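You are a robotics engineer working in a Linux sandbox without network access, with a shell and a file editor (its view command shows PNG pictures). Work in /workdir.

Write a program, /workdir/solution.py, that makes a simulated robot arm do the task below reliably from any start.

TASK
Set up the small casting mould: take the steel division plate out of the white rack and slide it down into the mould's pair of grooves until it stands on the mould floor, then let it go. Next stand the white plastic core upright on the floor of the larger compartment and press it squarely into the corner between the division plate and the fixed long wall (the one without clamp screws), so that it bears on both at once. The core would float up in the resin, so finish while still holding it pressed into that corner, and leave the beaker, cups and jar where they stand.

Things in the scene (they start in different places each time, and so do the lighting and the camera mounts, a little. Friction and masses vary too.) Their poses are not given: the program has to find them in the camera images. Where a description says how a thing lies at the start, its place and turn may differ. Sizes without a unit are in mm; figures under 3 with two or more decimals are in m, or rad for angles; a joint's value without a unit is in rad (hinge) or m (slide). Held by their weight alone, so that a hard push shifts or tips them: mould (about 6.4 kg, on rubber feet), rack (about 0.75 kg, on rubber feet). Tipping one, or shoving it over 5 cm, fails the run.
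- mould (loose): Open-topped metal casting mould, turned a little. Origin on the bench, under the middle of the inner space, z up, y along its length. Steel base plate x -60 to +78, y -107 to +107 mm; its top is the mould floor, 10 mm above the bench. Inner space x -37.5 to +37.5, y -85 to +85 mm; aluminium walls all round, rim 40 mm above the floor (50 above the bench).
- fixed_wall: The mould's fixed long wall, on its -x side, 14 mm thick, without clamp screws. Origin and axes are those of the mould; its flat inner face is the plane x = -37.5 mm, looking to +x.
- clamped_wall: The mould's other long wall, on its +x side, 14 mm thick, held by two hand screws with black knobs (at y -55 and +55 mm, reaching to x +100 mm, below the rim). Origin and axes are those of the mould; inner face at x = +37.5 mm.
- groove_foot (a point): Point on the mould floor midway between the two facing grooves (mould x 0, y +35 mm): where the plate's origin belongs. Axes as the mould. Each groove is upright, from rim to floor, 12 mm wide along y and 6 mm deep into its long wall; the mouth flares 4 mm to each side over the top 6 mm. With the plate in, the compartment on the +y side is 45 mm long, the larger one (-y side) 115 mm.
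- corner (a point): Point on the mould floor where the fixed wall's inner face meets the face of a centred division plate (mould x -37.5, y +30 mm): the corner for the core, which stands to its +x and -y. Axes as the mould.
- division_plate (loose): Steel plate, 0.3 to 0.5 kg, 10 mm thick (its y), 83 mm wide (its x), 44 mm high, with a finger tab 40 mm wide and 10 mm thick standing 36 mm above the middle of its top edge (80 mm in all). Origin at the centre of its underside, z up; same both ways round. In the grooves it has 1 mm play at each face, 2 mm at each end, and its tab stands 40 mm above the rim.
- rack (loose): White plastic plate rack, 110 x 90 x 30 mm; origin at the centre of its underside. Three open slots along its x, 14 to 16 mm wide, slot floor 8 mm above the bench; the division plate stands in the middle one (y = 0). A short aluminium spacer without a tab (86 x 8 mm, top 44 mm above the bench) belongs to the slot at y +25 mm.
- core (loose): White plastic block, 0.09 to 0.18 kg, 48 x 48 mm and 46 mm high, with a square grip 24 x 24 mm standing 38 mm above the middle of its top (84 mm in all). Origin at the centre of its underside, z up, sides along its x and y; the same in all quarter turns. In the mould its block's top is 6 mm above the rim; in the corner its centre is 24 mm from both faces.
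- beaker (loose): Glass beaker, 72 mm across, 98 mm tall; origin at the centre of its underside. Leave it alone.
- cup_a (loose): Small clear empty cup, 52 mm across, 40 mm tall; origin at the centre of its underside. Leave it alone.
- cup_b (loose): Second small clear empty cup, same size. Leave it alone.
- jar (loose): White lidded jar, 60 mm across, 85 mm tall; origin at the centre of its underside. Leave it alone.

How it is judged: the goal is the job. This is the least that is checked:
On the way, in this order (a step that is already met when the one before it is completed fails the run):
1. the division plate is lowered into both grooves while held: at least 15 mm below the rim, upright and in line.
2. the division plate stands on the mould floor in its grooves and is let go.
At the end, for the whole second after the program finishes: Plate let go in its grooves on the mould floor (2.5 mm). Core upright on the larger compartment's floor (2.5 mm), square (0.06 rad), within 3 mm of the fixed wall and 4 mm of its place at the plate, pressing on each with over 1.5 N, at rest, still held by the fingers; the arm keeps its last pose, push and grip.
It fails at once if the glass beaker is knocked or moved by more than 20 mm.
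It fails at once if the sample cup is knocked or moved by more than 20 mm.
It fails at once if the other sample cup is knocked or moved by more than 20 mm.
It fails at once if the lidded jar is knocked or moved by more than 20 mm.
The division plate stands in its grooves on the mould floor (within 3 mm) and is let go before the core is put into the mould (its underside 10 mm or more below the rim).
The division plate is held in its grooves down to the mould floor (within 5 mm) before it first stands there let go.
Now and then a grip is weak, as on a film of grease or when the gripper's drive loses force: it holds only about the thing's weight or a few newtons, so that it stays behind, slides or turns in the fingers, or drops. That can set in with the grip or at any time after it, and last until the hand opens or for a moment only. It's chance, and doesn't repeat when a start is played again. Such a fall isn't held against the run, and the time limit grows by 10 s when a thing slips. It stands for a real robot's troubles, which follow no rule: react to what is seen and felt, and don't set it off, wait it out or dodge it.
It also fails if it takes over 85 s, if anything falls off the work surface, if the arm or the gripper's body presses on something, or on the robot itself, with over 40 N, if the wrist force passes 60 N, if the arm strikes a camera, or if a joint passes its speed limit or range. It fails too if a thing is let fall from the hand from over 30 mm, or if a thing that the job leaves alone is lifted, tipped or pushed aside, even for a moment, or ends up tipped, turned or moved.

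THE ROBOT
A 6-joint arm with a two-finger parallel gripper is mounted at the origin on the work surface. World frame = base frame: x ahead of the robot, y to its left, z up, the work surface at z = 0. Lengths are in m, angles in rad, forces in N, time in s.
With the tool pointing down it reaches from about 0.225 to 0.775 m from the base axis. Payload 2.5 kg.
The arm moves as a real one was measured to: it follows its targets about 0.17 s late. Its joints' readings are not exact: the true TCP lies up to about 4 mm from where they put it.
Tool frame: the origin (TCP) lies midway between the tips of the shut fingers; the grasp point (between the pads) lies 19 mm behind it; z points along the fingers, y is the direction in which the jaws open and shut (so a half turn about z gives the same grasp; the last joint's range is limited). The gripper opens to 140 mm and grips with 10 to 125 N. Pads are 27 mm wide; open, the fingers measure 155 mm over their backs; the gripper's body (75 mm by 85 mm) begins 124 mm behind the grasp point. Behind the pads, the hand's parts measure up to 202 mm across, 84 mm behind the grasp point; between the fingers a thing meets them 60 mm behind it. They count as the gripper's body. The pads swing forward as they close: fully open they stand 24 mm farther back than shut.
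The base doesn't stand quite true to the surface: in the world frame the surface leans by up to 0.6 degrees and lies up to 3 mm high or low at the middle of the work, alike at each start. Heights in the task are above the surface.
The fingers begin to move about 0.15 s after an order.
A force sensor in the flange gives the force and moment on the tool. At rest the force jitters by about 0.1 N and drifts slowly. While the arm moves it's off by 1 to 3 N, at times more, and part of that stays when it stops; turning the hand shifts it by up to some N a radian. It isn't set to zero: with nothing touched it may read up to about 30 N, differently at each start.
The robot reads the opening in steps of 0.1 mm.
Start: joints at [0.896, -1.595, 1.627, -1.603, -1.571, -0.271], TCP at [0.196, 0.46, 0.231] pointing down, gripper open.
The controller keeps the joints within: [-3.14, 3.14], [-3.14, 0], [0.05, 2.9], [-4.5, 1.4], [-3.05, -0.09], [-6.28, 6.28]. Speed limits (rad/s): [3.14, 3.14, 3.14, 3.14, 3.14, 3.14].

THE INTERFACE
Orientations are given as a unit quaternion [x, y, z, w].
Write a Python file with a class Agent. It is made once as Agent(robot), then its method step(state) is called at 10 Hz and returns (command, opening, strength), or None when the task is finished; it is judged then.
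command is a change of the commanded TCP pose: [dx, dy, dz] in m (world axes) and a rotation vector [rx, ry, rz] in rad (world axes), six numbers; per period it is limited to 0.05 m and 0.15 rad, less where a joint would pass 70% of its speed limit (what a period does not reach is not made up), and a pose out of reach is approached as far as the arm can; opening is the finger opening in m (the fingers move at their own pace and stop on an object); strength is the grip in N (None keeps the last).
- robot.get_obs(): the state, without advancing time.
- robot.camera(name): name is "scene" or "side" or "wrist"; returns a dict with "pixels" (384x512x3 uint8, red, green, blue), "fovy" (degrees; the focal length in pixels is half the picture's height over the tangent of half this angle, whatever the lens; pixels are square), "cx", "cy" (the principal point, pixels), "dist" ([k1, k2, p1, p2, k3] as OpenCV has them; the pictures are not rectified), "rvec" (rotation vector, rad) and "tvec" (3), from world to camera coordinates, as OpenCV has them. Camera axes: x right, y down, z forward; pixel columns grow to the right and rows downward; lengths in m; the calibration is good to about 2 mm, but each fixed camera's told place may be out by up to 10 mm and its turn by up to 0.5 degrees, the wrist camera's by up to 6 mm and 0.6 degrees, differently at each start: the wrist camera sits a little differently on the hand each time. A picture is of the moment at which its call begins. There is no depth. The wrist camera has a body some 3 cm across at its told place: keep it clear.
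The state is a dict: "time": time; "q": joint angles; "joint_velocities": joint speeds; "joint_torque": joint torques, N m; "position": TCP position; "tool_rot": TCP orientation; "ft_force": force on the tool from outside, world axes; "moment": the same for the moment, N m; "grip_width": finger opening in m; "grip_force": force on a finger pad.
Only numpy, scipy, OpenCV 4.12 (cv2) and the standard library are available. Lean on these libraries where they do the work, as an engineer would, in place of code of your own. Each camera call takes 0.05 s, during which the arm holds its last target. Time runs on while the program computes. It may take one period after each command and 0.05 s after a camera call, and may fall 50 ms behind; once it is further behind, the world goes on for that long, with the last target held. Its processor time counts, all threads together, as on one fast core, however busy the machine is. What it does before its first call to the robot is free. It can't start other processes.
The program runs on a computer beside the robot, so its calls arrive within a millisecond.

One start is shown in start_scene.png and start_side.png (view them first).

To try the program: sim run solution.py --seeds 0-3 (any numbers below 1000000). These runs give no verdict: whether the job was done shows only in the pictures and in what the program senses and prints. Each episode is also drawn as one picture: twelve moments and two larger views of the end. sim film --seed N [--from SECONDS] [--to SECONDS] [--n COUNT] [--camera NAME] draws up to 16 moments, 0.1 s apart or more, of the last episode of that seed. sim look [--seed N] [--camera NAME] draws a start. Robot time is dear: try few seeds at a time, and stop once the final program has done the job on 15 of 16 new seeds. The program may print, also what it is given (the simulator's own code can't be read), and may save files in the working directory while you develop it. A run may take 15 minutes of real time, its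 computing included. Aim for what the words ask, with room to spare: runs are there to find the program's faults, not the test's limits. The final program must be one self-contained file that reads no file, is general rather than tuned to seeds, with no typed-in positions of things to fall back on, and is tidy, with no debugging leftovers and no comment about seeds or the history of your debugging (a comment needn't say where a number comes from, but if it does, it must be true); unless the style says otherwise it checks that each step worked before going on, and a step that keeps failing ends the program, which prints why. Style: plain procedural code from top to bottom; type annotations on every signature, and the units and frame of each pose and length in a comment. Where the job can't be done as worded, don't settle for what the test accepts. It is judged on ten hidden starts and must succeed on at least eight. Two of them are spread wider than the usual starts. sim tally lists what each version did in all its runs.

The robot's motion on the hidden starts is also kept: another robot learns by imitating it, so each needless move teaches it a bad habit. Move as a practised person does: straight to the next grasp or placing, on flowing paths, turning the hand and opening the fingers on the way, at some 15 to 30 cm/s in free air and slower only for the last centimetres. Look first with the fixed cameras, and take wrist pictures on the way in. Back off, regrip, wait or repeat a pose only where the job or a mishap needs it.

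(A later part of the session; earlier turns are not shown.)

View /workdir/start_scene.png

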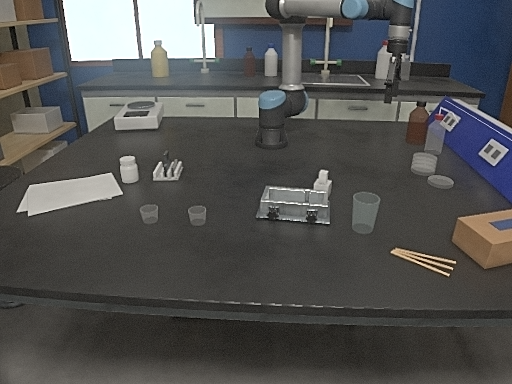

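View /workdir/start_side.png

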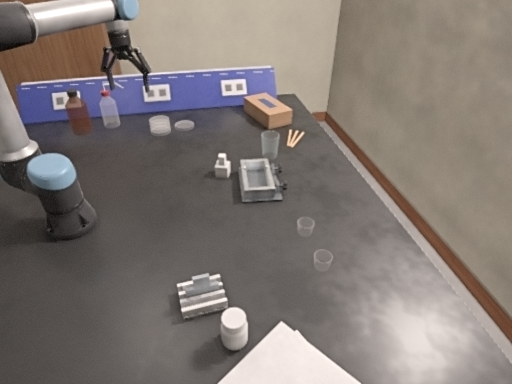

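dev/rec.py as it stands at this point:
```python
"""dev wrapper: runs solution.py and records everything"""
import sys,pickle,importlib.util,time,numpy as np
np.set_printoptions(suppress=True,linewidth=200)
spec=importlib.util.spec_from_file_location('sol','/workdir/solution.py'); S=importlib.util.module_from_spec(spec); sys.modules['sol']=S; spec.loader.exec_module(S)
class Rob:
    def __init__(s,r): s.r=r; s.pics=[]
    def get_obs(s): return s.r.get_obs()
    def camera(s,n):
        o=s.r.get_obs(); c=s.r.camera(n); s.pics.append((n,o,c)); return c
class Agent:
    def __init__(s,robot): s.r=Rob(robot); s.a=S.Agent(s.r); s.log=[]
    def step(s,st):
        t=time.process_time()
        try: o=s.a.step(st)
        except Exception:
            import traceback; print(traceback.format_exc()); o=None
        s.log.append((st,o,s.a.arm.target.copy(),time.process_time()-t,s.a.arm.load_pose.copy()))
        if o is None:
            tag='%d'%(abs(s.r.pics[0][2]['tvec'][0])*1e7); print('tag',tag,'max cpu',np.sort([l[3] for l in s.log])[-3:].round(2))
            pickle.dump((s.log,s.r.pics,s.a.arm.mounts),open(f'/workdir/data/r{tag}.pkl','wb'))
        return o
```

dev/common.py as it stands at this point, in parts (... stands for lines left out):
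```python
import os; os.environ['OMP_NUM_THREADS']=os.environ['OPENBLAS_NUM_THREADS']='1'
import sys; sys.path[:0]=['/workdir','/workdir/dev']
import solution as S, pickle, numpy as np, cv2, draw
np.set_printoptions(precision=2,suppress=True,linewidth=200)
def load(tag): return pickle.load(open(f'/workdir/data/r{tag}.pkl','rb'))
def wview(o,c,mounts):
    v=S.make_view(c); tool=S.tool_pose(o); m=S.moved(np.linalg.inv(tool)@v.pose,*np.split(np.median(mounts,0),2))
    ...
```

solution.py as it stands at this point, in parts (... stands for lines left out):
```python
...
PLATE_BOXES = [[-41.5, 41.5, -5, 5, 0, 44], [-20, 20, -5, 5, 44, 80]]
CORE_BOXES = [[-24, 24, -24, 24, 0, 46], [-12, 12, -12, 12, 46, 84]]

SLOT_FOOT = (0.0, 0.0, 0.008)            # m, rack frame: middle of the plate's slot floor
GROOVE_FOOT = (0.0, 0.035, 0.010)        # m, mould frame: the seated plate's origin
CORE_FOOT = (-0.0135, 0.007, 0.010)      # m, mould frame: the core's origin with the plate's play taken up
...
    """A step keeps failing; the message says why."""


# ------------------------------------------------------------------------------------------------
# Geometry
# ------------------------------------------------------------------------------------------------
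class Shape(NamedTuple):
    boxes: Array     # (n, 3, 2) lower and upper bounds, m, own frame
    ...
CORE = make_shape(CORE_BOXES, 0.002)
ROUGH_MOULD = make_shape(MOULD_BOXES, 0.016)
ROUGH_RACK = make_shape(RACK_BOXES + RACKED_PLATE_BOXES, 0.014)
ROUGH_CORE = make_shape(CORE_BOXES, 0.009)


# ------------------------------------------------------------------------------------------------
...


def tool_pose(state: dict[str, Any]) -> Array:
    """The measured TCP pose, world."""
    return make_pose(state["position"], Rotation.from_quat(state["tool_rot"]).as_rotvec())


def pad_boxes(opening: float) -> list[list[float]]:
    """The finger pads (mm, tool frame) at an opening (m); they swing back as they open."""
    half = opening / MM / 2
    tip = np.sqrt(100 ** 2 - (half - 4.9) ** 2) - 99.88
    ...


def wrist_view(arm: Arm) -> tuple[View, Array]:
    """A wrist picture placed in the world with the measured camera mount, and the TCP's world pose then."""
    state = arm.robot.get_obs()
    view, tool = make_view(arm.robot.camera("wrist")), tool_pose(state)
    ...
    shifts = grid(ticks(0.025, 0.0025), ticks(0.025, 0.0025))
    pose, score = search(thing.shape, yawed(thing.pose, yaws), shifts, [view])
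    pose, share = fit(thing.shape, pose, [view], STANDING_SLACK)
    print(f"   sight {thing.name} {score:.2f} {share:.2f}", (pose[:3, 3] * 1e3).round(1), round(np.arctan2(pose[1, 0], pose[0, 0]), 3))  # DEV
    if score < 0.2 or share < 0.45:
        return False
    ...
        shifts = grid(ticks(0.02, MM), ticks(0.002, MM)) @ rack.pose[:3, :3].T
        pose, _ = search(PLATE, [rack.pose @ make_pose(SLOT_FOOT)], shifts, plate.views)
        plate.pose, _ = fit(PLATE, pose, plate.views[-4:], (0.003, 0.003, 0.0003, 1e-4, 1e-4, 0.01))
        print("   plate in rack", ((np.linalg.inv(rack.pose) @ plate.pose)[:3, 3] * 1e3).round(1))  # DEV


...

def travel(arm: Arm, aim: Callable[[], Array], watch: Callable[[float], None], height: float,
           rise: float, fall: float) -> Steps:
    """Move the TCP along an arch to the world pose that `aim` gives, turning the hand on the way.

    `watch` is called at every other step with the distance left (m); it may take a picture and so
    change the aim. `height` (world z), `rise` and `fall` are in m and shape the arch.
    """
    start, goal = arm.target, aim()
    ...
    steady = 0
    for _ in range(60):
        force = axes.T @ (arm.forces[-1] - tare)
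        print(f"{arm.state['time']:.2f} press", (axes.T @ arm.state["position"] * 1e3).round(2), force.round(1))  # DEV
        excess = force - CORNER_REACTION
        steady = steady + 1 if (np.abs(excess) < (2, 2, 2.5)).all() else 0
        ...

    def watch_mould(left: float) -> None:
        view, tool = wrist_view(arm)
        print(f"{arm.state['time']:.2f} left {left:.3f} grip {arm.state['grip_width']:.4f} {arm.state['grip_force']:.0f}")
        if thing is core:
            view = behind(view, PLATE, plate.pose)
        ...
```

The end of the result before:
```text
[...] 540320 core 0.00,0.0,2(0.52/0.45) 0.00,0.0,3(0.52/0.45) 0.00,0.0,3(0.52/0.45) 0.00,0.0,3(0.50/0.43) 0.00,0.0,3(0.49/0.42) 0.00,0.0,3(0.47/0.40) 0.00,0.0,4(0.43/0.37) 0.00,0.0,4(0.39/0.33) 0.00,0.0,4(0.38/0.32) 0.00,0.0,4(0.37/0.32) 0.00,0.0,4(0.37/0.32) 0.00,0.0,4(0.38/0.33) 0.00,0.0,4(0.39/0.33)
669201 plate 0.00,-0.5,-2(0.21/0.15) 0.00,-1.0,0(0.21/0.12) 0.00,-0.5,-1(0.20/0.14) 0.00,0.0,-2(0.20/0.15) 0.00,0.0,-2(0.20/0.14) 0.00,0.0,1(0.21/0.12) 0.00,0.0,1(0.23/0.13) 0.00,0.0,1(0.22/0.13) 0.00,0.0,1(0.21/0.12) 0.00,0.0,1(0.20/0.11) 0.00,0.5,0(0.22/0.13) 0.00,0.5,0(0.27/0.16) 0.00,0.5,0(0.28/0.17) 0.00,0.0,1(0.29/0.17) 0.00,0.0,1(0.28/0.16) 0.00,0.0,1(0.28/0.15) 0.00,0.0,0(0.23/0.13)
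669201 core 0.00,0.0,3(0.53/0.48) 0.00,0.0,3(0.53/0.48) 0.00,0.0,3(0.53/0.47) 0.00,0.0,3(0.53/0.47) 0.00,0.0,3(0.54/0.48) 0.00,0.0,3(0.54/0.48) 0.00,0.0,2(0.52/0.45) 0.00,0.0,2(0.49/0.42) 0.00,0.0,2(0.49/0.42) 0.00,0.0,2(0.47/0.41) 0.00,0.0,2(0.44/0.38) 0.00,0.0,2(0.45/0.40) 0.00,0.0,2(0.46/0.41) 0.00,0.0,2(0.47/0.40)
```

```bash
cd /workdir; python3 - <<'E'
h=open('dev/head.py').read()
a=h.index("SLOT_FOOT ="); b=h.index("# ------------------------------------------------------------------------------------------------\n# Geometry")
h=h[:a]+'''SLOT_FOOT = (0.0, 0.0, 0.008)         # m, rack frame: the middle of the plate's slot floor
GROOVE_FOOT = (0.0, 0.035, 0.010)     # m, mould frame: the seated plate's origin
CORE_FOOT = (-0.0135, 0.007, 0.010)   # m, mould frame: the core's origin, the plate's play taken up
CORE_ENTRY = (-0.009, 0.0, 0.010)     # m, mould frame: where the core lands, clear of wall and plate
BAY_MIDDLE = (0.0, -0.028, 0.010)     # m, mould frame: the middle of the larger compartment's floor
WALL_HEIGHT = 0.040                   # m, from the mould floor to the rim
CLEAR_HEIGHT = 0.112                  # m, world z: what travels above this clears the beaker

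CRUISE_SPEED = 0.30                   # m/s
END_SPEED = 0.02                      # m/s
ACCELERATION = 0.6                    # m/s^2
TURN_SPEED = 1.25                     # rad/s
GRIP, HARD_GRIP = 60.0, 100.0         # N
FINGER_ROOM = 0.024                   # m by which the fingers open wider than what they are to grip
TOUCH = 5.0                           # N upward that counts as bearing on something
CORNER_REACTION = (10.0, -10.0)       # N, mould x and y: the push of the wall and the plate on the core
ATTEMPTS = 5                          # for each of the two things


class Mishap(Exception):
    """A step did not work and is worth another try; the message says why."""


class Failure(Exception):
    """The job cannot go on; the message says why."""


'''+h[b:]
h=h.replace('''ROUGH_CORE = make_shape(CORE_BOXES, 0.009)
''','''ROUGH_PLATE = make_shape(PLATE_BOXES, 0.008)
ROUGH_CORE = make_shape(CORE_BOXES, 0.009)
''')
open('dev/head.py','w').write(h)
E
cat > dev/tail.py <<'E'
# ------------------------------------------------------------------------------------------------
# What the program knows
# ------------------------------------------------------------------------------------------------
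class Handle(NamedTuple):
    """The tab or grip on top of a thing (m, the thing's frame)."""
    tip_height: float  # the fingertips stay above this z
    width: float       # along x
    thickness: float   # along y
    turns: int         # the thing is the same in this many turns about z


@dataclass(eq=False)
class Thing:
    name: str
    shape: Shape
    rough: Shape                                     # fewer samples, for wide searches
    pose: Array                                      # world
    handle: Optional[Handle] = None
    views: list[View] = field(default_factory=list)  # the latest wrist pictures that show it
    lost: bool = False                               # its pose is only a guess of where to look


class Bench(NamedTuple):
    mould: Thing
    rack: Thing
    plate: Thing
    core: Thing


@dataclass
class Load:
    thing: Thing
    width: float            # m between the pads
    picked_at: Array        # the TCP when the fingers closed, world
    pose: Array             # the thing as it was gripped, tool frame
    slide: float = 0.0      # m it has since slid towards the fingertips
    swing: float = 0.0      # rad it has since turned about the tool's y
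    evidence: Any = None    # running match scores of the slides and swings
    slack_steps: int = 0    # steps in a row with a feeble grip


@dataclass
class Arm:
    robot: Any
    state: dict[str, Any] = field(default_factory=dict)
    target: Array = field(default_factory=make_pose)   # the commanded TCP pose, world
    opening: float = 0.14                              # m, as ordered
    grip: float = GRIP                                 # N, as ordered
    load: Optional[Load] = None
    mounts: list[Array] = field(default_factory=list)  # corrections of the wrist camera: m and rad, tool axes
    forces: list[Array] = field(default_factory=list)  # wrist force after each order: N, world axes


def tool_pose(state: dict[str, Any]) -> Array:
    """The measured TCP pose, world."""
    return make_pose(state["position"], Rotation.from_quat(state["tool_rot"]).as_rotvec())


def others(bench: Bench, *left_out: Thing) -> list[Thing]:
    return [thing for thing in bench if thing not in left_out]


def among(view: View, things: Sequence[Thing]) -> View:
    """The world view with these things as possible obstacles to sight."""
    for thing in things:
        view = behind(view, thing.shape, thing.pose)
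    return view


# ------------------------------------------------------------------------------------------------
# The wrist camera
# ------------------------------------------------------------------------------------------------
STANDING_SLACK = (0.01, 0.01, 0.003, 1e-4, 1e-4, 0.1)  # m and rad, world axes
SLIDES = np.arange(-0.006, 0.031, 0.002)               # m along the tool's z


def pad_boxes(opening: float) -> list[list[float]]:
    """The finger pads (mm, tool frame) at an opening (m); they swing back as they open."""
    half = opening / MM / 2
    tip = np.sqrt(100 ** 2 - (half - 4.9) ** 2) - 99.88
    return [[-13.5, 13.5, half, half + 6.5, tip - 65, tip], [-13.5, 13.5, -half - 6.5, -half, tip - 65, tip]]


def hand_boxes(opening: float) -> list[list[float]]:
    """The pads and the links behind them (mm, tool frame) at an opening (m)."""
    half = opening / MM / 2
    return [*pad_boxes(opening), [-20, 20, half, half + 45, -150, -55], [-20, 20, -half - 45, -half, -150, -55]]


def measure_mount(arm: Arm, view: View, opening: float) -> None:
    """Measure where the wrist camera really sits from the pads (opening in m) in a tool-frame view."""
    eye = view.pose[:3, 3]
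    pads = make_shape(pad_boxes(opening), 0.002)
    x, y, z = pads.points.T
    inner_front = (x > 0.013) & (np.abs(y) < opening / 2 + MM) & (pads.tangents[:, 2] > 0)
    outline = (z > z.max() - 0.03) & ~inner_front
    # With the pads' origin at the camera, their fitted pose is the inverse of the camera's error.
    pads = Shape(pads.boxes - eye[:, None], pads.points[outline] - eye, pads.tangents[outline])
    pose, _ = search(pads, [make_pose(eye)], grid(ticks(0.009, MM), ticks(0.009, MM), ticks(0.006, 0.002)), [view])
    pose, share = fit(pads, pose, [view], [0.005] * 6)
    if share > 0.5:
        true_mount = make_pose(eye) @ np.linalg.inv(pose) @ view.pose
        arm.mounts.append(np.concatenate(difference(view.pose, true_mount)))


def wrist_view(arm: Arm) -> tuple[View, Array]:
    """A wrist picture placed in the world with the measured camera mount, and the TCP's world pose then."""
    state = arm.robot.get_obs()
    view, tool = make_view(arm.robot.camera("wrist")), tool_pose(state)
    mount = np.linalg.inv(tool) @ view.pose
    if state["grip_width"] > 0.139:
        measure_mount(arm, view._replace(pose=mount), state["grip_width"])
    if arm.mounts:
        mount = moved(mount, *np.split(np.median(arm.mounts, 0), 2))
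    gap = arm.load.width if arm.load else state["grip_width"]
    return view._replace(pose=tool @ mount, blockers=((to_boxes(hand_boxes(gap)), tool),)), tool


def sight(thing: Thing, view: View, turns: Sequence[float] = (0.0,)) -> bool:
    """Update a resting thing's pose if the view shows enough of it, trying it in the given turns (rad)."""
    column, row = project(view, apply(thing.pose, thing.shape.boxes.mean((0, 2))))
    if not (40 < column < view.grey.shape[1] - 40 and 30 < row < 240):
        return False
    reach = 0.01 if len(thing.views) >= 3 else 0.03  # m
    poses = yawed(thing.pose, np.add.outer(turns, ticks(0.12, 0.04)).ravel())
    pose, score = search(thing.shape, poses, grid(ticks(reach, 0.0025), ticks(reach, 0.0025)), [view])
    pose, share = fit(thing.shape, pose, [view], STANDING_SLACK)
    print(f"   sight {thing.name} {score:.2f} {share:.2f}", (pose[:3, 3] * 1e3).round(1), round(np.arctan2(pose[1, 0], pose[0, 0]), 3))  # DEV
    if score < 0.22 or share < 0.45:
        return False
    thing.views = [*thing.views[-5:], view]
    thing.pose, _ = fit(thing.shape, pose, thing.views[-3:], STANDING_SLACK)
    return True


def in_rack(bench: Bench) -> bool:
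    """Whether the plate is believed to stand in its slot."""
    pose = np.linalg.inv(bench.rack.pose) @ bench.plate.pose
    return bool(pose[2, 2] > 0.98 and (np.abs(pose[:3, 3] - SLOT_FOOT) < (0.03, 0.006, 0.008)).all())


def sight_racked_plate(plate: Thing, rack: Thing, view: View) -> None:
    """Update the rack's pose, then the plate's along its slot from the pictures that the hand leaves clear."""
    if not sight(rack, among(view, [plate]), (0.0,) if rack.views else (0.0, np.pi)):
        return
    plate.pose = rack.pose @ make_pose(SLOT_FOOT)
    shown, whole = (len(visible_edges(PLATE, plate.pose, seen)[0]) for seen in (view, view._replace(blockers=())))
    if shown > 0.75 * whole:
        plate.views = [*plate.views[-5:], view]
    if plate.views:
        views = [among(seen, [rack]) for seen in plate.views]
        shifts = grid(ticks(0.016, MM), ticks(0.002, MM)) @ rack.pose[:3, :3].T
        pose, _ = search(PLATE, [plate.pose], shifts, views)
        plate.pose, _ = fit(PLATE, pose, views[-4:], (0.003, 0.003, 0.0003, 1e-4, 1e-4, 0.01))
        print("   plate in rack", ((np.linalg.inv(rack.pose) @ plate.pose)[:3, 3] * 1e3).round(1), shown, whole)  # DEV


def slipped(load: Load, slide: float, swing: float) -> Array:
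    """The load's pose in the tool frame after a slide (m) along z and a swing (rad) about the pads' middle."""
    return make_pose((0, 0, slide - 0.017), (0, swing, 0)) @ make_pose((0, 0, 0.017)) @ load.pose


def held_pose(load: Load) -> Array:
    """The load's present pose, tool frame."""
    return slipped(load, load.slide, load.swing)


def track_slip(load: Load, view: View, tool: Array) -> None:
    """See how far the load has moved in the fingers (the view and the TCP pose are in the world)."""
    shape, swings = load.thing.shape, ticks(0.16, 0.04)
    if shape is PLATE:  # seen on edge, it shows a slide by its short edges alone, and no swing
        short = shape.tangents[:, 1] > 0
        shape, swings = Shape(shape.boxes, shape.points[short], shape.tangents[short]), np.zeros(1)
    leeway = ticks(MM, MM / 2)
    shifts = grid(leeway, [0], SLIDES) @ tool[:3, :3].T
    scores = np.array([match_scores(shape, tool @ slipped(load, 0, swing), shifts, view) for swing in swings])
    scores = scores.reshape(len(swings), len(leeway), -1).max(1)
    load.evidence = scores if load.evidence is None else (load.evidence + scores) / 2
    merit = load.evidence - 2 * np.abs(SLIDES) - 0.4 * np.abs(swings)[:, None]
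    swing, slide = np.unravel_index(merit.argmax(), merit.shape)
    unmoved = merit[len(swings) // 2, np.abs(SLIDES) < 0.005].max()
    print(f"   slip {SLIDES[slide] * 1e3:.0f} {swings[swing]:.2f} {merit.max():.2f} {unmoved:.2f}")  # DEV
    load.slide, load.swing = (SLIDES[slide], swings[swing]) if merit.max() > unmoved + 0.03 else (0.0, 0.0)


# ------------------------------------------------------------------------------------------------
# Finding a thing that has fallen
# ------------------------------------------------------------------------------------------------
MAP_CELL = 0.002                     # m
MAP_CORNER = np.array([0.0, -0.9])   # m, world x and y of the height map's first cell


def height_map(level: float, things: Sequence[Thing]) -> Array:
    """World z (m) of the topmost surface, from the bench's level and the things standing on it."""
    heights = np.full((900, 500), level, np.float32)
    blocks = [apply(thing.pose, grid(*box)) for thing in things for box in thing.shape.boxes]
    for corners in sorted(blocks, key=lambda block: block[:, 2].max()):
        outline = cv2.convexHull(np.rint((corners[:, :2] - MAP_CORNER) / MAP_CELL).astype(np.int32))
        cv2.fillConvexPoly(heights, outline, float(corners[:, 2].max()))
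    return heights


def depth_below(heights: Array, points: Array) -> Array:
    """How far (m) the deepest of each row of (n, k, 3) world points lies under the height map."""
    return (sample(heights, (points[..., :2] - MAP_CORNER) / MAP_CELL) - points[..., 2]).max(-1)


def unexplained(view: View, things: Sequence[Thing]) -> View:
    """The world view without the edges that the hand and the known things account for."""
    known = np.zeros_like(view.edges)
    for thing in things:
        points, tangents = visible_edges(thing.shape, thing.pose, view)
        if len(points):
            for pixel, (nx, ny) in zip(*edge_pixels(view, thing.pose, points, tangents)[:2]):
                cv2.circle(known, np.rint(pixel).astype(int), 3, (nx * nx - ny * ny, 2 * nx * ny), -1)
    edges = view.edges - known * np.maximum((view.edges * known).sum(2, keepdims=True), 0)
    boxes, tool = view.blockers[0]
    for box in boxes:
        outline = project(view, apply(tool, grid(*(box + (-0.002, 0.002)))))
        cv2.fillConvexPoly(edges, cv2.convexHull(outline.astype(np.int32)), (0, 0))
    return view._replace(edges=edges)


def guess_poses(thing: Thing, tilts: Sequence[Sequence[float]], views: Sequence[View],
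                heights: Array) -> list[Array]:
    """Likely world poses of a thing near its last one, tilted by one of the rotation vectors (rad)."""
    blurred = [view._replace(edges=cv2.GaussianBlur(view.edges, (0, 0), 1.6), blockers=()) for view in views]
    middle = np.array([*thing.pose[:2, 3], 0.0])
    shifts = grid(ticks(0.18, 0.005), ticks(0.18, 0.005))
    density = cv2.blur(np.linalg.norm(blurred[0].edges, axis=2), (45, 45))
    busy = sample(density, project(views[0], middle + shifts + (0, 0, 0.025))[None])[0]
    shifts = shifts[busy > np.quantile(busy, 0.7)]
    guesses = []
    for tilt in tilts:
        for pose in yawed(make_pose(middle, tilt), np.arange(32) * np.pi / 16):
            pose = pose @ make_pose((0, 0, -0.035))
            offsets = (apply(pose, thing.rough.points[::3]) - middle) * (0.9, 0.9, 1)
            shifts[:, 2] = 0
            shifts[:, 2] = depth_below(heights, middle + offsets + shifts[:, None])
            guesses.append(search(thing.rough, [moved(pose, (0, 0, 0.02))], shifts - (0, 0, 0.02), blurred))
    return [pose for pose, _ in sorted(guesses, key=lambda guess: -guess[1])[:16]]


def locate(thing: Thing, guesses: Sequence[Array], views: Sequence[View], slack: float) -> tuple[Array, float]:
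    """The best of the world poses once fitted, free to tilt by about `slack` (rad), and its score."""
    shifts = grid(ticks(0.004, 0.002), ticks(0.004, 0.002), ticks(0.004, 0.004))
    poses = [search(thing.shape, yawed(guess, ticks(0.08, 0.04)), shifts, views)[0] for guess in guesses]
    for _ in range(2):
        poses = [fit(thing.shape, pose, views, (0.01, 0.01, 0.01, slack, slack, 0.1))[0] for pose in poses]
    return search(thing.shape, poses, np.zeros((1, 3)), views)


def locate_fallen(bench: Bench, thing: Thing, views: Sequence[View]) -> tuple[Array, float]:
    """World pose and score of a thing that may stand, lie or lean anywhere near its last pose."""
    known = others(bench, thing)
    heights = height_map(bench.mould.pose[2, 3], known)
    views = [unexplained(among(view, known), known) for view in views]
    guesses = guess_poses(thing, [(0, 0, 0), (np.pi / 2, 0, 0)], views, heights)
    if thing is bench.plate:
        guesses += [bench.rack.pose @ make_pose(np.add(SLOT_FOOT, (x, 0, 0))) for x in ticks(0.016, 0.008)]
        guesses += [bench.mould.pose @ make_pose(GROOVE_FOOT)]
    finds = [locate(thing, guesses, views, 1e-4), locate(thing, guesses, views, 0.1)]
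    if finds[0][1] < 0.45:
        leans = [(Rotation.from_rotvec((0, roll, 0)) * Rotation.from_rotvec((pitch, 0, 0))).as_rotvec()
                 for pitch in (0.4, 0.8, 1.2, 1.57, 1.95) for roll in (-0.5, 0, 0.5)]
        finds.append(locate(thing, guess_poses(thing, leans, views, heights), views, 0.2))
    print("   finds", [round(f[1], 2) for f in finds])  # DEV
    leaning = max(finds[1:], key=lambda find: find[1])
    return leaning if leaning[1] > finds[0][1] + 0.03 else finds[0]


# ------------------------------------------------------------------------------------------------
# Moving
# ------------------------------------------------------------------------------------------------
def pointing(position: Sequence[float], yaw: float, lean: Sequence[float] = (0, 0, 0)) -> Array:
    """A TCP pose at a position (m): pointing down with its x axis at `yaw`, then leaned (rad), parent axes."""
    return moved(moved(make_pose(position, (np.pi, 0, 0)), turn=(0, 0, yaw)), turn=lean)


def yaw_and_lean(tool: Array) -> tuple[float, Array]:
    """The yaw and the lean (rad, parent axes) that `pointing` takes to give a TCP pose."""
    axis = np.cross((0, 0, -1), tool[:3, 2])
    lean = axis / np.sinc(np.arctan2(np.linalg.norm(axis), -tool[2, 2]) / np.pi)
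    upright = moved(tool, turn=-lean)
    return float(np.arctan2(upright[1, 0], upright[0, 0])), lean


def send(arm: Arm, target: Array) -> Steps:
    """Order the TCP towards a world pose for one period, and notice if the load has left the fingers."""
    shift, turn = difference(arm.target, target)
    share = 1 / max(1.0, np.linalg.norm(shift) / 0.045, np.linalg.norm(turn) / 0.14)
    arm.target = moved(arm.target, shift * share, turn * share)
    yield np.concatenate([shift, turn]) * share, arm.opening, arm.grip
    arm.forces.append(np.asarray(arm.state["ft_force"]))
    load = arm.load
    if load:
        load.slack_steps = load.slack_steps + 1 if arm.state["grip_force"] < GRIP / 2 else 0
        if arm.state["grip_width"] < load.width / 2:
            arm.load, tool = None, tool_pose(arm.state)
            shift = difference(load.picked_at, tool)[0]
            if np.linalg.norm(shift[:2]) > 0.004 or shift[2] > 0.085:
                load.thing.pose, load.thing.lost = tool @ load.pose, True
            raise Mishap(f"the {load.thing.name} slipped out of the fingers")


def hold_still(arm: Arm, periods: int) -> Steps:
    for _ in range(periods):
        yield from send(arm, arm.target)


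class Arch(NamedTuple):
    """The shape of a move (m): straight up by `rise`, over at world z `height`, straight down by `fall`."""
    rise: float
    height: float
    fall: float


def arch_points(start: Array, end: Array, arch: Arch) -> Array:
    """Points along an arch between two positions (m, world), its corners rounded."""
    leave, arrive = start + (0, 0, arch.rise + 1e-5), end + (0, 0, arch.fall + 1e-5)
    span = np.linalg.norm(end[:2] - start[:2]) + 1e-9
    height = arch.height * min(1.0, span / 0.04)
    first, second = np.append(start[:2], max(height, leave[2])), np.append(end[:2], max(height, arrive[2]))
    corner = (second - first) * min(0.49, 0.08 / span)
    u = np.linspace(0, 1, 16)[:, None]
    climb = (1 - u) ** 2 * leave + 2 * u * (1 - u) * first + u ** 2 * (first + corner)
    sink = (1 - u) ** 2 * (second - corner) + 2 * u * (1 - u) * second + u ** 2 * arrive
    return np.vstack([start, climb, sink, end])


def travel(arm: Arm, aim: Callable[[], Array], arch: Arch, watch: Optional[Callable[[float], None]] = None) -> Steps:
    """Move the TCP along an arch to the world pose that `aim` gives, turning the hand on the way.

    `watch` is called at every other step with the distance left (m); what it sees may change the aim.
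    """
    start, goal = arm.target, aim()
    start_yaw, start_lean = yaw_and_lean(start)
    done, speed, step, swing = 0.0, 0.0, 0, 0.0
    while done < 1:
        goal = moved(goal, *(part / 2 for part in difference(goal, aim())))
        yaw, lean = yaw_and_lean(goal)
        swing += (yaw - start_yaw - swing + np.pi) % (2 * np.pi) - np.pi
        path = arch_points(start[:3, 3], goal[:3, 3], arch)
        along = np.concatenate([[0], np.cumsum(np.linalg.norm(np.diff(path, axis=0), axis=1))])
        length = along[-1]
        left = (1 - done) * length
        if watch and step % 2 == 0:
            watch(left)

        # The hand turns between the arch's straight ends, and the speed there leaves it time to.
        turning = max(length - arch.rise - arch.fall, MM)
        turn = np.hypot(swing, np.linalg.norm(lean - start_lean))
        turn_limit = TURN_SPEED * turning / (1.5 * turn) if turn > 0.1 else CRUISE_SPEED
        outside = max(arch.rise - done * length - speed * PERIOD, arch.fall - left, 0)
        speed = min(speed + ACCELERATION * PERIOD, CRUISE_SPEED,
                    np.sqrt(turn_limit ** 2 + ACCELERATION * outside),
                    np.sqrt(END_SPEED ** 2 + ACCELERATION * max(left - speed * PERIOD, 0)))
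        done = min(1.0, done + speed * PERIOD / length)
        u = np.clip((done * length - arch.rise) / turning, 0, 1) if done < 1 else 1.0
        blend = u * u * (3 - 2 * u)
        position = [np.interp(done * length, along, path[:, axis]) for axis in range(3)]
        yield from send(arm, pointing(position, start_yaw + blend * swing, start_lean + blend * (lean - start_lean)))
        step += 1
        if step > 3 and np.linalg.norm(arm.forces[-1] - arm.forces[-3]) > 18:
            yield from send(arm, moved(tool_pose(arm.state), (0, 0, 0.004)))
            raise Mishap("the hand bumped into something")


def lower(arm: Arm, level: float, tare: Array, overrun: float) -> Steps:
    """Lower the TCP, giving way sideways, until it bears on something or is `overrun` (m) under `level`.

    `level` is the world z (m) at which it is expected to bear, and `tare` the force (N, world axes) in
    free air. Returns how far above that level it came to bear (m), or None if it did not.
    """
    lowest, stalls = np.inf, 0
    for _ in range(120):
        force, height = arm.forces[-1] - tare, arm.state["position"][2] - level
        print(f"{arm.state['time']:.2f} lower {height * 1e3:.2f}", force.round(1))  # DEV
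        give = force[:2] * max(0.0, 1 - 1.5 / (np.linalg.norm(force[:2]) + 1e-9)) * 0.07 * MM
        if force[2] > TOUCH:
            stalls = stalls + 1 if height > lowest - 0.4 * MM else 1
            lowest = min(lowest, height)
            sink = arm.state["position"][2] - arm.target[2, 3]
        elif height < -overrun:
            return None
        else:
            sink = -np.interp(height, (0.005, 0.010), (0.0009, 0.0018))
        yield from send(arm, moved(arm.target, (*np.clip(give, -MM, MM), sink)))
        if stalls >= 3 or (stalls and height < 0.008):
            break
    return min(lowest, height)


def recent_force(arm: Arm) -> Array:
    """The wrist force over the last few steps (N, world axes)."""
    return np.mean(arm.forces[-3:], 0)


# ------------------------------------------------------------------------------------------------
# Picking up, carrying and letting go
# ------------------------------------------------------------------------------------------------
class Plan(NamedTuple):
    grasp: Array     # the TCP, in the thing's frame
    width: float     # m between the pads
    slanted: bool    # the hand is aslant to the thing, to take it lying and set it upright
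    yaw: float       # rad, mould frame: how the thing is to stand in the mould


def grasp_options(handle: Handle) -> list[tuple[Array, float, float]]:
    """TCP poses (the thing's frame) that grip the handle, each with its width (m) and slant (rad)."""
    options = [(pointing((0, 0, handle.tip_height), 0), handle.thickness, 0.0)]
    for slant in (0.5, np.pi / 4, 1.05):
        # One corner of the pads reaches the handle's far face and the other stays above `tip_height`.
        tips = (0, 0.0135 * np.cos(slant) - handle.thickness / 2 + MM, handle.tip_height + 0.0135 * np.sin(slant))
        options += [(pointing(tips, yaw, (-slant, 0, 0)), handle.width, slant) for yaw in (-np.pi / 2, np.pi / 2)]
    return [(make_pose(rotvec=(0, 0, turn * 2 * np.pi / handle.turns)) @ grasp, width, slant)
            for grasp, width, slant in options for turn in range(handle.turns)]


def workable(tool: Array, hand: Array, heights: Array) -> bool:
    """Whether the arm reaches a world TCP pose with the hand's points (m, tool frame) clear of the height map."""
    wrist = tool[:3, 3] - 0.344 * tool[:3, 2]  # m, world: where the last two joint axes meet
    in_reach = -tool[2, 2] > 0.45 and np.interp(-tool[2, 2], (0.9, 1), (0.3, 0.2)) < np.linalg.norm(wrist[:2]) < 0.82
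    return bool(in_reach and depth_below(heights, apply(tool, hand)[None])[0] < 0.004)


def make_plan(arm: Arm, bench: Bench, thing: Thing, foot: Sequence[float], hand_yaw: float) -> Plan:
    """Choose how to grip a thing and how to stand it at `foot` (m, mould frame), turning the hand least.

    At the mould the hand's x axis is to lie at `hand_yaw` (rad, mould frame) if that can be.
    """
    heights = height_map(min(bench.mould.pose[2, 3], thing.pose[2, 3]), others(bench, thing))
    wanted = bench.mould.pose @ pointing(foot, hand_yaw)
    hands = {width: make_shape(hand_boxes(width + FINGER_ROOM), 0.006).points
             for width in (thing.handle.width, thing.handle.thickness)}
    choices = []
    for grasp, width, slant in grasp_options(thing.handle):
        pick = thing.pose @ grasp
        if not workable(pick, hands[width], heights):
            continue
        for yaw in np.arange(thing.handle.turns) * 2 * np.pi / thing.handle.turns:
            place = bench.mould.pose @ make_pose(BAY_MIDDLE if slant and thing is bench.core else foot, (0, 0, yaw)) @ grasp
            if workable(place, hands[width], heights):
                awkwardness = 10 * max(slant, np.arccos(np.clip(-pick[2, 2], -1, 1))) + 4 * bool(slant)
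                turning = angle_between(arm.target, pick) + 1.1 * angle_between(pick, place)
                cost = awkwardness + turning + (0.5 if slant else 3) * angle_between(place, wanted)
                choices.append((cost, Plan(grasp, width, bool(slant), yaw)))
    if not choices:
        raise Failure(f"the {thing.name} lies where the hand cannot take it")
    return min(choices, key=lambda choice: choice[0])[1]


def pick_up(arm: Arm, bench: Bench, thing: Thing, plan: Plan) -> Steps:
    """Go to the thing, looking at it on the way in, and close the fingers on its handle."""
    racked = thing is bench.plate and in_rack(bench)
    thing.views = []

    def watch(left: float) -> None:
        view, _ = wrist_view(arm)
        if left < 0.2 or len(arm.mounts) >= 8:
            arm.opening = plan.width + FINGER_ROOM
        if left < 0.04 and not thing.views:
            thing.lost = True
            raise Mishap(f"the wrist camera does not show the {thing.name}")
        if left > 0.02 and racked:
            sight_racked_plate(thing, bench.rack, view)
        elif left > 0.02:
            sight(thing, among(view, others(bench, thing)))

    hover = 0.006 if plan.slanted else 0.0  # m: aslant, the pads may meet the bench, so the rest goes by feel
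    rise = float(np.clip(0.1 - arm.target[2, 3], 0, 0.05))
    yield from travel(arm, lambda: moved(thing.pose @ plan.grasp, (0, 0, hover)), Arch(rise, 0.15, 0.05), watch)
    if plan.slanted:
        touched = yield from lower(arm, (thing.pose @ plan.grasp)[2, 3], recent_force(arm), 0.001)
        if touched is not None:
            thing.pose = moved(thing.pose, (0, 0, min(touched + MM, 0.004)))
            yield from send(arm, moved(arm.target, (0, 0, MM)))

    arm.opening, arm.grip = 0.0, HARD_GRIP if plan.slanted else GRIP
    for _ in range(8):
        yield from hold_still(arm, 1)
        if arm.state["grip_force"] > 0.7 * GRIP:
            break
    if not -0.005 < arm.state["grip_width"] - plan.width < 0.003:
        thing.lost = True
        yield from open_hand(arm, plan.width)
        raise Mishap(f"the fingers missed the {thing.name}'s handle")
    if arm.state["grip_force"] < 0.7 * GRIP:
        yield from open_hand(arm, plan.width)
        raise Mishap(f"the grip on the {thing.name} is feeble")

    # The pads square the thing and centre it between them; along their faces it stays as it was seen.
    tool, pose = tool_pose(arm.state), np.linalg.inv(plan.grasp)
    pose[[0, 2], 3] = (np.linalg.inv(tool) @ thing.pose)[[0, 2], 3]
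    arm.load = Load(thing, plan.width, tool, pose)


def open_hand(arm: Arm, width: float) -> Steps:
    """Open the fingers from around a handle of that width (m)."""
    arm.load, arm.opening = None, width + FINGER_ROOM
    for _ in range(10):
        yield from hold_still(arm, 1)
        if arm.state["grip_width"] > width + 0.004:
            return
    raise Failure("the fingers do not open")


def let_go(arm: Arm, pose: Array) -> Steps:
    """Let go of the load, which is left at a world pose."""
    arm.load.thing.pose = pose
    yield from open_hand(arm, arm.load.width)


def tool_for(arm: Arm, pose: Array) -> Array:
    """The TCP pose that puts the load at a pose (both world)."""
    return pose @ np.linalg.inv(held_pose(arm.load))


def carry(arm: Arm, bench: Bench, place: Array, arch: Arch) -> Steps:
    """Carry the load to a pose in the mould's frame, watching the mould and the grip on the way."""
    load, mould = arm.load, bench.mould
    mould.views = mould.views[-1:]

    def watch(left: float) -> None:
        view, tool = wrist_view(arm)
        print(f"{arm.state['time']:.2f} left {left:.3f} grip {arm.state['grip_width']:.4f} {arm.state['grip_force']:.0f}")  # DEV
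        track_slip(load, view, tool)
        if load.slide > 0.007 or abs(load.swing) > 0.1 or load.slack_steps >= 3:
            arm.grip = HARD_GRIP
            if np.linalg.norm(difference(load.picked_at, arm.target)[0]) < left / 2:
                raise Mishap(f"the {load.thing.name} is slipping in the fingers")
        if left > 0.005:
            sight(mould, behind(among(view, others(bench, mould, load.thing)), load.thing.shape, tool @ held_pose(load)))
        if left < 0.04 and not mould.views:
            raise Mishap("the wrist camera does not show the mould")

    yield from travel(arm, lambda: tool_for(arm, mould.pose @ place), arch, watch)


def put_back(arm: Arm) -> Steps:
    """Set the load down where it was picked up, to grip it afresh."""
    load = arm.load
    shift = difference(load.picked_at, arm.target)[0]
    above = moved(load.picked_at, (0, 0, load.slide + 0.015))
    away = np.linalg.norm(shift[:2]) > 0.1
    fall = float(np.clip(arm.target[2, 3] - above[2, 3], 0, 0.025))
    yield from travel(arm, lambda: above, Arch(0.05, CLEAR_HEIGHT + 0.08, 0.03) if away else Arch(0, 0, fall))
    yield from lower(arm, load.picked_at[2, 3] + load.slide, recent_force(arm), load.slide + 0.002)
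    yield from let_go(arm, load.thing.pose)


def find_again(arm: Arm, bench: Bench, thing: Thing) -> Steps:
    """Look down from two places over where the thing was lost, and work out how it lies."""
    arm.opening = thing.handle.width + FINGER_ROOM
    spot = thing.pose[:3, 3]
    yaw = np.arctan2(spot[1], spot[0])
    # From these TCP poses (world) the spot is in the part of the picture that the fingers leave clear.
    stations = [pointing((*spot[:2], 0.2), yaw) @ make_pose((-0.07, side, 0)) for side in (-0.05, 0.05)]
    views = []
    for station in sorted(stations, key=lambda pose: np.linalg.norm(difference(arm.target, pose)[0])):
        yield from travel(arm, lambda: station, Arch(float(np.clip(0.12 - arm.target[2, 3], 0, 0.06)), 0.2, 0))
        views.append(wrist_view(arm)[0])
    for known in others(bench, thing):
        for view in views:
            sight(known, among(view, others(bench, thing, known)))
    pose, score = locate_fallen(bench, thing, views)
    print("   found", (pose[:3, 3] * 1e3).round(1), pose[2, :3].round(2), round(score, 2))  # DEV
    if score < 0.18:
        raise Mishap(f"the {thing.name} is not to be seen near where it was lost")
    thing.pose, thing.lost = pose, False


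# ------------------------------------------------------------------------------------------------
# The job
# ------------------------------------------------------------------------------------------------
def set_plate(arm: Arm, bench: Bench) -> Steps:
    """Take the plate, slide it down the grooves to the mould floor and let it go."""
    mould, plate = bench.mould, bench.plate
    plan = make_plan(arm, bench, plate, GROOVE_FOOT, 0.0)
    yield from pick_up(arm, bench, plate, plan)
    seat = make_pose(GROOVE_FOOT, (0, 0, plan.yaw))  # mould frame
    arch = Arch(0.04, CLEAR_HEIGHT + plan.grasp[2, 3], 0.02)
    yield from carry(arm, bench, moved(seat, (0, 0, WALL_HEIGHT + 0.006)), arch)

    tare, level = recent_force(arm), tool_for(arm, mould.pose @ seat)[2, 3]
    height = yield from lower(arm, level, tare, 0.005)
    for nudge in (0.0025, -0.005):  # m along the mould's x, in case one end has landed on the rim
        if height is not None and height > 0.025:
            yield from send(arm, moved(arm.target, (0, 0, 0.003)))
            yield from send(arm, moved(arm.target, nudge * mould.pose[:3, 0]))
            height = yield from lower(arm, level, tare, 0.005)
    if height is not None and height > 0.009:
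        raise Mishap(f"the plate stopped {height / MM:.0f} mm above the mould floor")
    yield from let_go(arm, mould.pose @ seat)
    if height is None:
        raise Mishap("the plate slid in the fingers before it bore on the mould floor")
    print(f"The plate stands in its grooves ({arm.state['time']:.1f} s).")


def press_into_corner(arm: Arm, corner: Array, axes: Array, tare: Array) -> Steps:
    """Slide the core along the floor until wall and plate both push back steadily.

    `corner` is where the TCP is expected to end (m, world), `axes` are the mould's, and `tare` is the
    force in free air (N, world axes). Returns whether that came about, and in the expected place.
    """
    floor, steady = arm.state["position"][2], 0
    for _ in range(50):
        force, offset = axes.T @ (arm.forces[-1] - tare), axes.T @ (arm.state["position"] - corner)
        print(f"{arm.state['time']:.2f} press", (offset * 1e3).round(2), force.round(1))  # DEV
        excess = force[:2] - CORNER_REACTION
        steady = steady + 1 if (np.abs(excess) < 2).all() else 0
        if steady >= 3 or offset[0] < -0.005 or offset[1] > 0.005:
            break
        slide = excess * np.where(np.abs(force[:2]) < 2.5, 0.11, 0.055) * MM
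        sink = 0.4 * (floor - arm.state["position"][2]) + 0.012 * (force[2] - 4) * MM
        yield from send(arm, moved(arm.target, axes @ np.clip((*slide, sink), -0.0012, 0.0012)))
    return steady >= 3 and bool((np.abs(offset[:2]) < 0.004).all())


def set_core(arm: Arm, bench: Bench) -> Steps:
    """Take the core, stand it in the larger compartment and hold it pressed into the corner."""
    mould, core = bench.mould, bench.core
    # The jaws work across the mould, which keeps the fingers clear of the plate's tab.
    plan = make_plan(arm, bench, core, CORE_ENTRY, -np.pi / 2)
    yield from pick_up(arm, bench, core, plan)
    seat = make_pose(BAY_MIDDLE if plan.slanted else CORE_ENTRY, (0, 0, plan.yaw))  # mould frame
    shift, turn = difference(core.pose, mould.pose @ seat)
    if np.linalg.norm(shift) < 0.045 and abs(shift[2]) < 0.008 and np.linalg.norm(turn) < 0.15:
        hover, arch = 0.006, Arch(0.004, 0, 0)  # it is in the compartment already
    else:
        hover, arch = 0.015, Arch(0.045, CLEAR_HEIGHT + 0.023 + plan.grasp[2, 3], 0.085)
    yield from carry(arm, bench, moved(seat, (0, 0, hover)), arch)

    tare = recent_force(arm)
    height = yield from lower(arm, tool_for(arm, mould.pose @ seat)[2, 3], tare, 0.004)
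    if height is not None and height > 0.025:
        raise Mishap(f"the core stopped {height / MM:.0f} mm above the mould floor")
    if plan.slanted or height is None:
        yield from let_go(arm, mould.pose @ seat)
        raise Mishap("the core stands in the mould but needs a fresh grip")

    seat = make_pose(CORE_FOOT, (0, 0, plan.yaw))
    corner = tool_for(arm, mould.pose @ seat)
    pressed = yield from press_into_corner(arm, corner[:3, 3], mould.pose[:3, :3], tare)
    planned_swing = arm.load.swing
    arm.load.evidence = None
    track_slip(arm.load, *wrist_view(arm))
    if not pressed or arm.load.slack_steps or abs(arm.load.swing - planned_swing) > 0.03:
        yield from send(arm, tool_pose(arm.state))
        yield from let_go(arm, mould.pose @ seat)
        raise Mishap("the core does not bear firmly and squarely in the corner")
    print(f"The core is held pressed into the corner ({arm.state['time']:.1f} s).")


def persist(arm: Arm, bench: Bench, thing: Thing, step: Callable[[Arm, Bench], Steps]) -> Steps:
    """Do a step with a thing, tidying up and trying again after a mishap."""
    for _ in range(ATTEMPTS):
        try:
            if arm.load:
                yield from put_back(arm)
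            if thing.lost:
                yield from find_again(arm, bench, thing)
            yield from step(arm, bench)
            return
        except Mishap as mishap:
            print(f"At {arm.state['time']:.1f} s {mishap}.")
    raise Failure(f"{ATTEMPTS} attempts to set the {thing.name} have failed")


def job(arm: Arm) -> Steps:
    arm.target = tool_pose(arm.state)
    mould, rack, core = survey(arm.robot)
    bench = Bench(
        Thing("mould", MOULD, ROUGH_MOULD, mould),
        Thing("rack", RACK, ROUGH_RACK, rack),
        Thing("plate", PLATE, ROUGH_PLATE, rack @ make_pose(SLOT_FOOT), Handle(0.047, 0.040, 0.010, 2)),
        Thing("core", CORE, ROUGH_CORE, core, Handle(0.052, 0.024, 0.024, 4)))
    arm.bench = bench  # DEV
    yield from persist(arm, bench, bench.plate, set_plate)
    yield from persist(arm, bench, bench.core, set_core)


class Agent:
    def __init__(self, robot: Any) -> None:
        self.arm = Arm(robot)
        self.steps = job(self.arm)

    def step(self, state: dict[str, Any]) -> Optional[Order]:
        self.arm.state = state
        try:
            return next(self.steps, None)
        except Failure as failure:
            print(f"Stopped: {failure}.")
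            return None
E
cat > dev/build.sh <<'E'
cd /workdir; cat dev/head.py dev/tail.py > dev/sol_dev.py; grep -v '# DEV$' dev/sol_dev.py > solution.py
E
sh dev/build.sh
cat > dev/rec.py <<'E'
"""dev wrapper: runs the program with its dev prints, records everything, and can open the fingers to fake a slip"""
import sys,pickle,importlib.util,time,json,os,numpy as np
np.set_printoptions(suppress=True,linewidth=200)
spec=importlib.util.spec_from_file_location('sol','/workdir/dev/sol_dev.py'); S=importlib.util.module_from_spec(spec); sys.modules['sol']=S; spec.loader.exec_module(S)
INJ=json.load(open('/workdir/dev/inject.json'))
class Rob:
    def __init__(s,r): s.r=r; s.pics=[]
    def get_obs(s): return s.r.get_obs()
    def camera(s,n):
        o=s.r.get_obs(); c=s.r.camera(n); s.pics.append((n,o,c)); return c
class Agent:
    def __init__(s,robot):
        s.r=Rob(robot); s.a=S.Agent(s.r); s.log=[]; s.n={}; s.finds=[]; s.todo=[dict(i) for i in INJ]; s.left=0
        orig=S.locate_fallen
        def lf(bench,thing,views):
            s.finds.append(({t.name:t.pose.copy() for t in bench},thing.name,[tuple(v) for v in views])); s.save(); return orig(bench,thing,views)
        S.locate_fallen=lf
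    def save(s):
        tag='%d'%(abs(s.r.pics[0][2]['tvec'][0])*1e7)
        if s.finds: pickle.dump(s.finds[-1],open(f'/workdir/data/f{tag}_{int(s.log[-1][0]["time"]*10)}.pkl','wb'))
    def step(s,st):
        t=time.process_time(); arm=s.a.arm
        try: o=s.a.step(st)
        except Exception:
            import traceback; print(traceback.format_exc()); o=None
        if o is not None and arm.load:
            k=arm.load.thing.name; s.n[k]=s.n.get(k,0)+1
            for i in s.todo:
                if i['thing']==k and s.n[k]==i['step']: s.left=i['len']; s.w=arm.load.width+i.get('gap',.004); print('INJECT',i,st['time'],st['position'])
        if o is not None and s.left>0: s.left-=1; o=(o[0],s.w,o[2])
        s.log.append((st,o,arm.target.copy(),time.process_time()-t,S.held_pose(arm.load) if arm.load else np.eye(4)))
        if o is None:
            tag='%d'%(abs(s.r.pics[0][2]['tvec'][0])*1e7); print('tag',tag,'max cpu',np.sort([l[3] for l in s.log])[-4:].round(2))
            pickle.dump((s.log,s.r.pics,arm.mounts),open(f'/workdir/data/r{tag}.pkl','wb'))
            pickle.dump({t.name:t.pose for t in arm.bench},open(f'/workdir/data/b{tag}.pkl','wb'))
        return o
E
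cat > dev/summ.py <<'E'
import sys
L=open(sys.argv[1]).read().split('\n'); last=None; rk=[]; sl=[]
for i,l in enumerate(L):
    if 'plate in rack' in l: rk.append(l.split('[')[1].split()[0]); continue
    if l.strip().startswith('slip '):
        a=l.split(); sl.append(a[1]+('/'+a[2] if float(a[2]) else '')+('!' if float(a[3])>float(a[4])+.03 else '')); continue
    if ' left ' in l:
        if rk: print('    slot x',*rk); rk=[]
        g=int(l.split()[-1])
        if last is not None and abs(g-last)>3: print(l)
        last=g
    elif ' lower ' in l:
        if sl: print('    slip',*sl); sl=[]
        last=None
        if ' lower ' not in L[i+1]: print(l)
    elif ' press ' in l:
        if ' press ' not in L[i+1]: print(l)
    elif 'sight' in l:
        a=l.split()
        if float(a[2])<.3 or float(a[3])<.5: print(l)
    elif 'printed' in l or 'drawn' in l: pass
    else:
        if sl: print('    slip',*sl); sl=[]
        print(l.replace('(forces smoothed over 0.04 s; joint_speed as a share of its limit)',''))
E
echo '[]' > dev/inject.json; sed -i 's/^import solution as S/import sol_dev as S/; s/S.hand_boxes(o\[.grip_width.\])/S.to_boxes(S.hand_boxes(o["grip_width"]))/' dev/common.py
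sim run dev/rec.py --seeds 7-9 > /tmp/o.txt; python3 dev/summ.py /tmp/o.txt
```

```text
seed 7: ran (23.15 s, 0.4 s of it while the program computed)
  peaks : {'wrist_N': 17.72, 'joint_speed': 0.5}
    slot x -0.8 -1.4 -1.2 -1. -0.9 -1.
    slip 0 0 0 -2 -2 0 0 0 0 0 0 -2 -2 -2 -2
    12.25 lower 2.60 [-1.9 -1.7 15.2]
    The plate stands in its grooves (12.6 s).
    slip 2 2 2 2 2 2 2 2 2 2 2 2 2
    20.00 lower 1.91 [-1.4  1.1  8.3]
    21.80 press [-0.44  0.26  2.02] [11.  -9.9  9.2]
    slip 2
    The core is held pressed into the corner (21.8 s).
    tag 669201 max cpu [0.07 0.07 0.09 0.68]
seed 8: ran (22.59 s, 0.39 s of it while the program computed)
  peaks : {'wrist_N': 16.07, 'joint_speed': 0.38}
    slot x -4.4 -4.6 -4.5 -4.3 -4.3 -4.3 -4.5 -4.5
    slip -4 -4 -4 -2 -2 -4 -2 -4 -4 -4 -4
    9.94 lower 0.72 [-1.8  0.  12. ]
    The plate stands in its grooves (10.2 s).
    slip 0 0 0 0 0 0 0 0 0 0 0 0 0 0 0 0
    19.64 lower 1.11 [-1.9  0.3  8.2]
    21.24 press [-0.16  0.51  1.24] [ 8.4 -9.8  9.3]
    slip 2
    The core is held pressed into the corner (21.2 s).
    tag 801955 max cpu [0.07 0.09 0.1  0.71]
seed 9: ran (26.95 s, 0.4 s of it while the program computed)
  peaks : {'wrist_N': 15.2, 'joint_speed': 0.43}
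    slot x -5.4 -5. -5.1 -5.4 -5.1 -5.1 -5.1 -5.2 -5.3 -5.4 -5.5 -5.6 -5.7 -5.6 -5.6 -5.6 -5.7 -6.1 -5.9 -5.6 -5.5 -5.6
    slip -2 -2 -2 -2 0 -2 -4 -4 -4 -4 -4 -4 -2 -2 -2 -2 -2 -2 -2 0 -2 -2
    15.75 lower 0.22 [-0.2  1.   7.5]
    The plate stands in its grooves (16.1 s).
    slip 0 0 0 0 0 0 0 0 0 0 0 0
    23.70 lower 0.89 [-0.5 -0.4  5.1]
    25.60 press [-0.91  0.88  0.97] [ 9.6 -9.6  6.6]
    slip 2
    The core is held pressed into the corner (25.6 s).
    tag 591123 max cpu [0.07 0.07 0.09 0.73]
3 run
```

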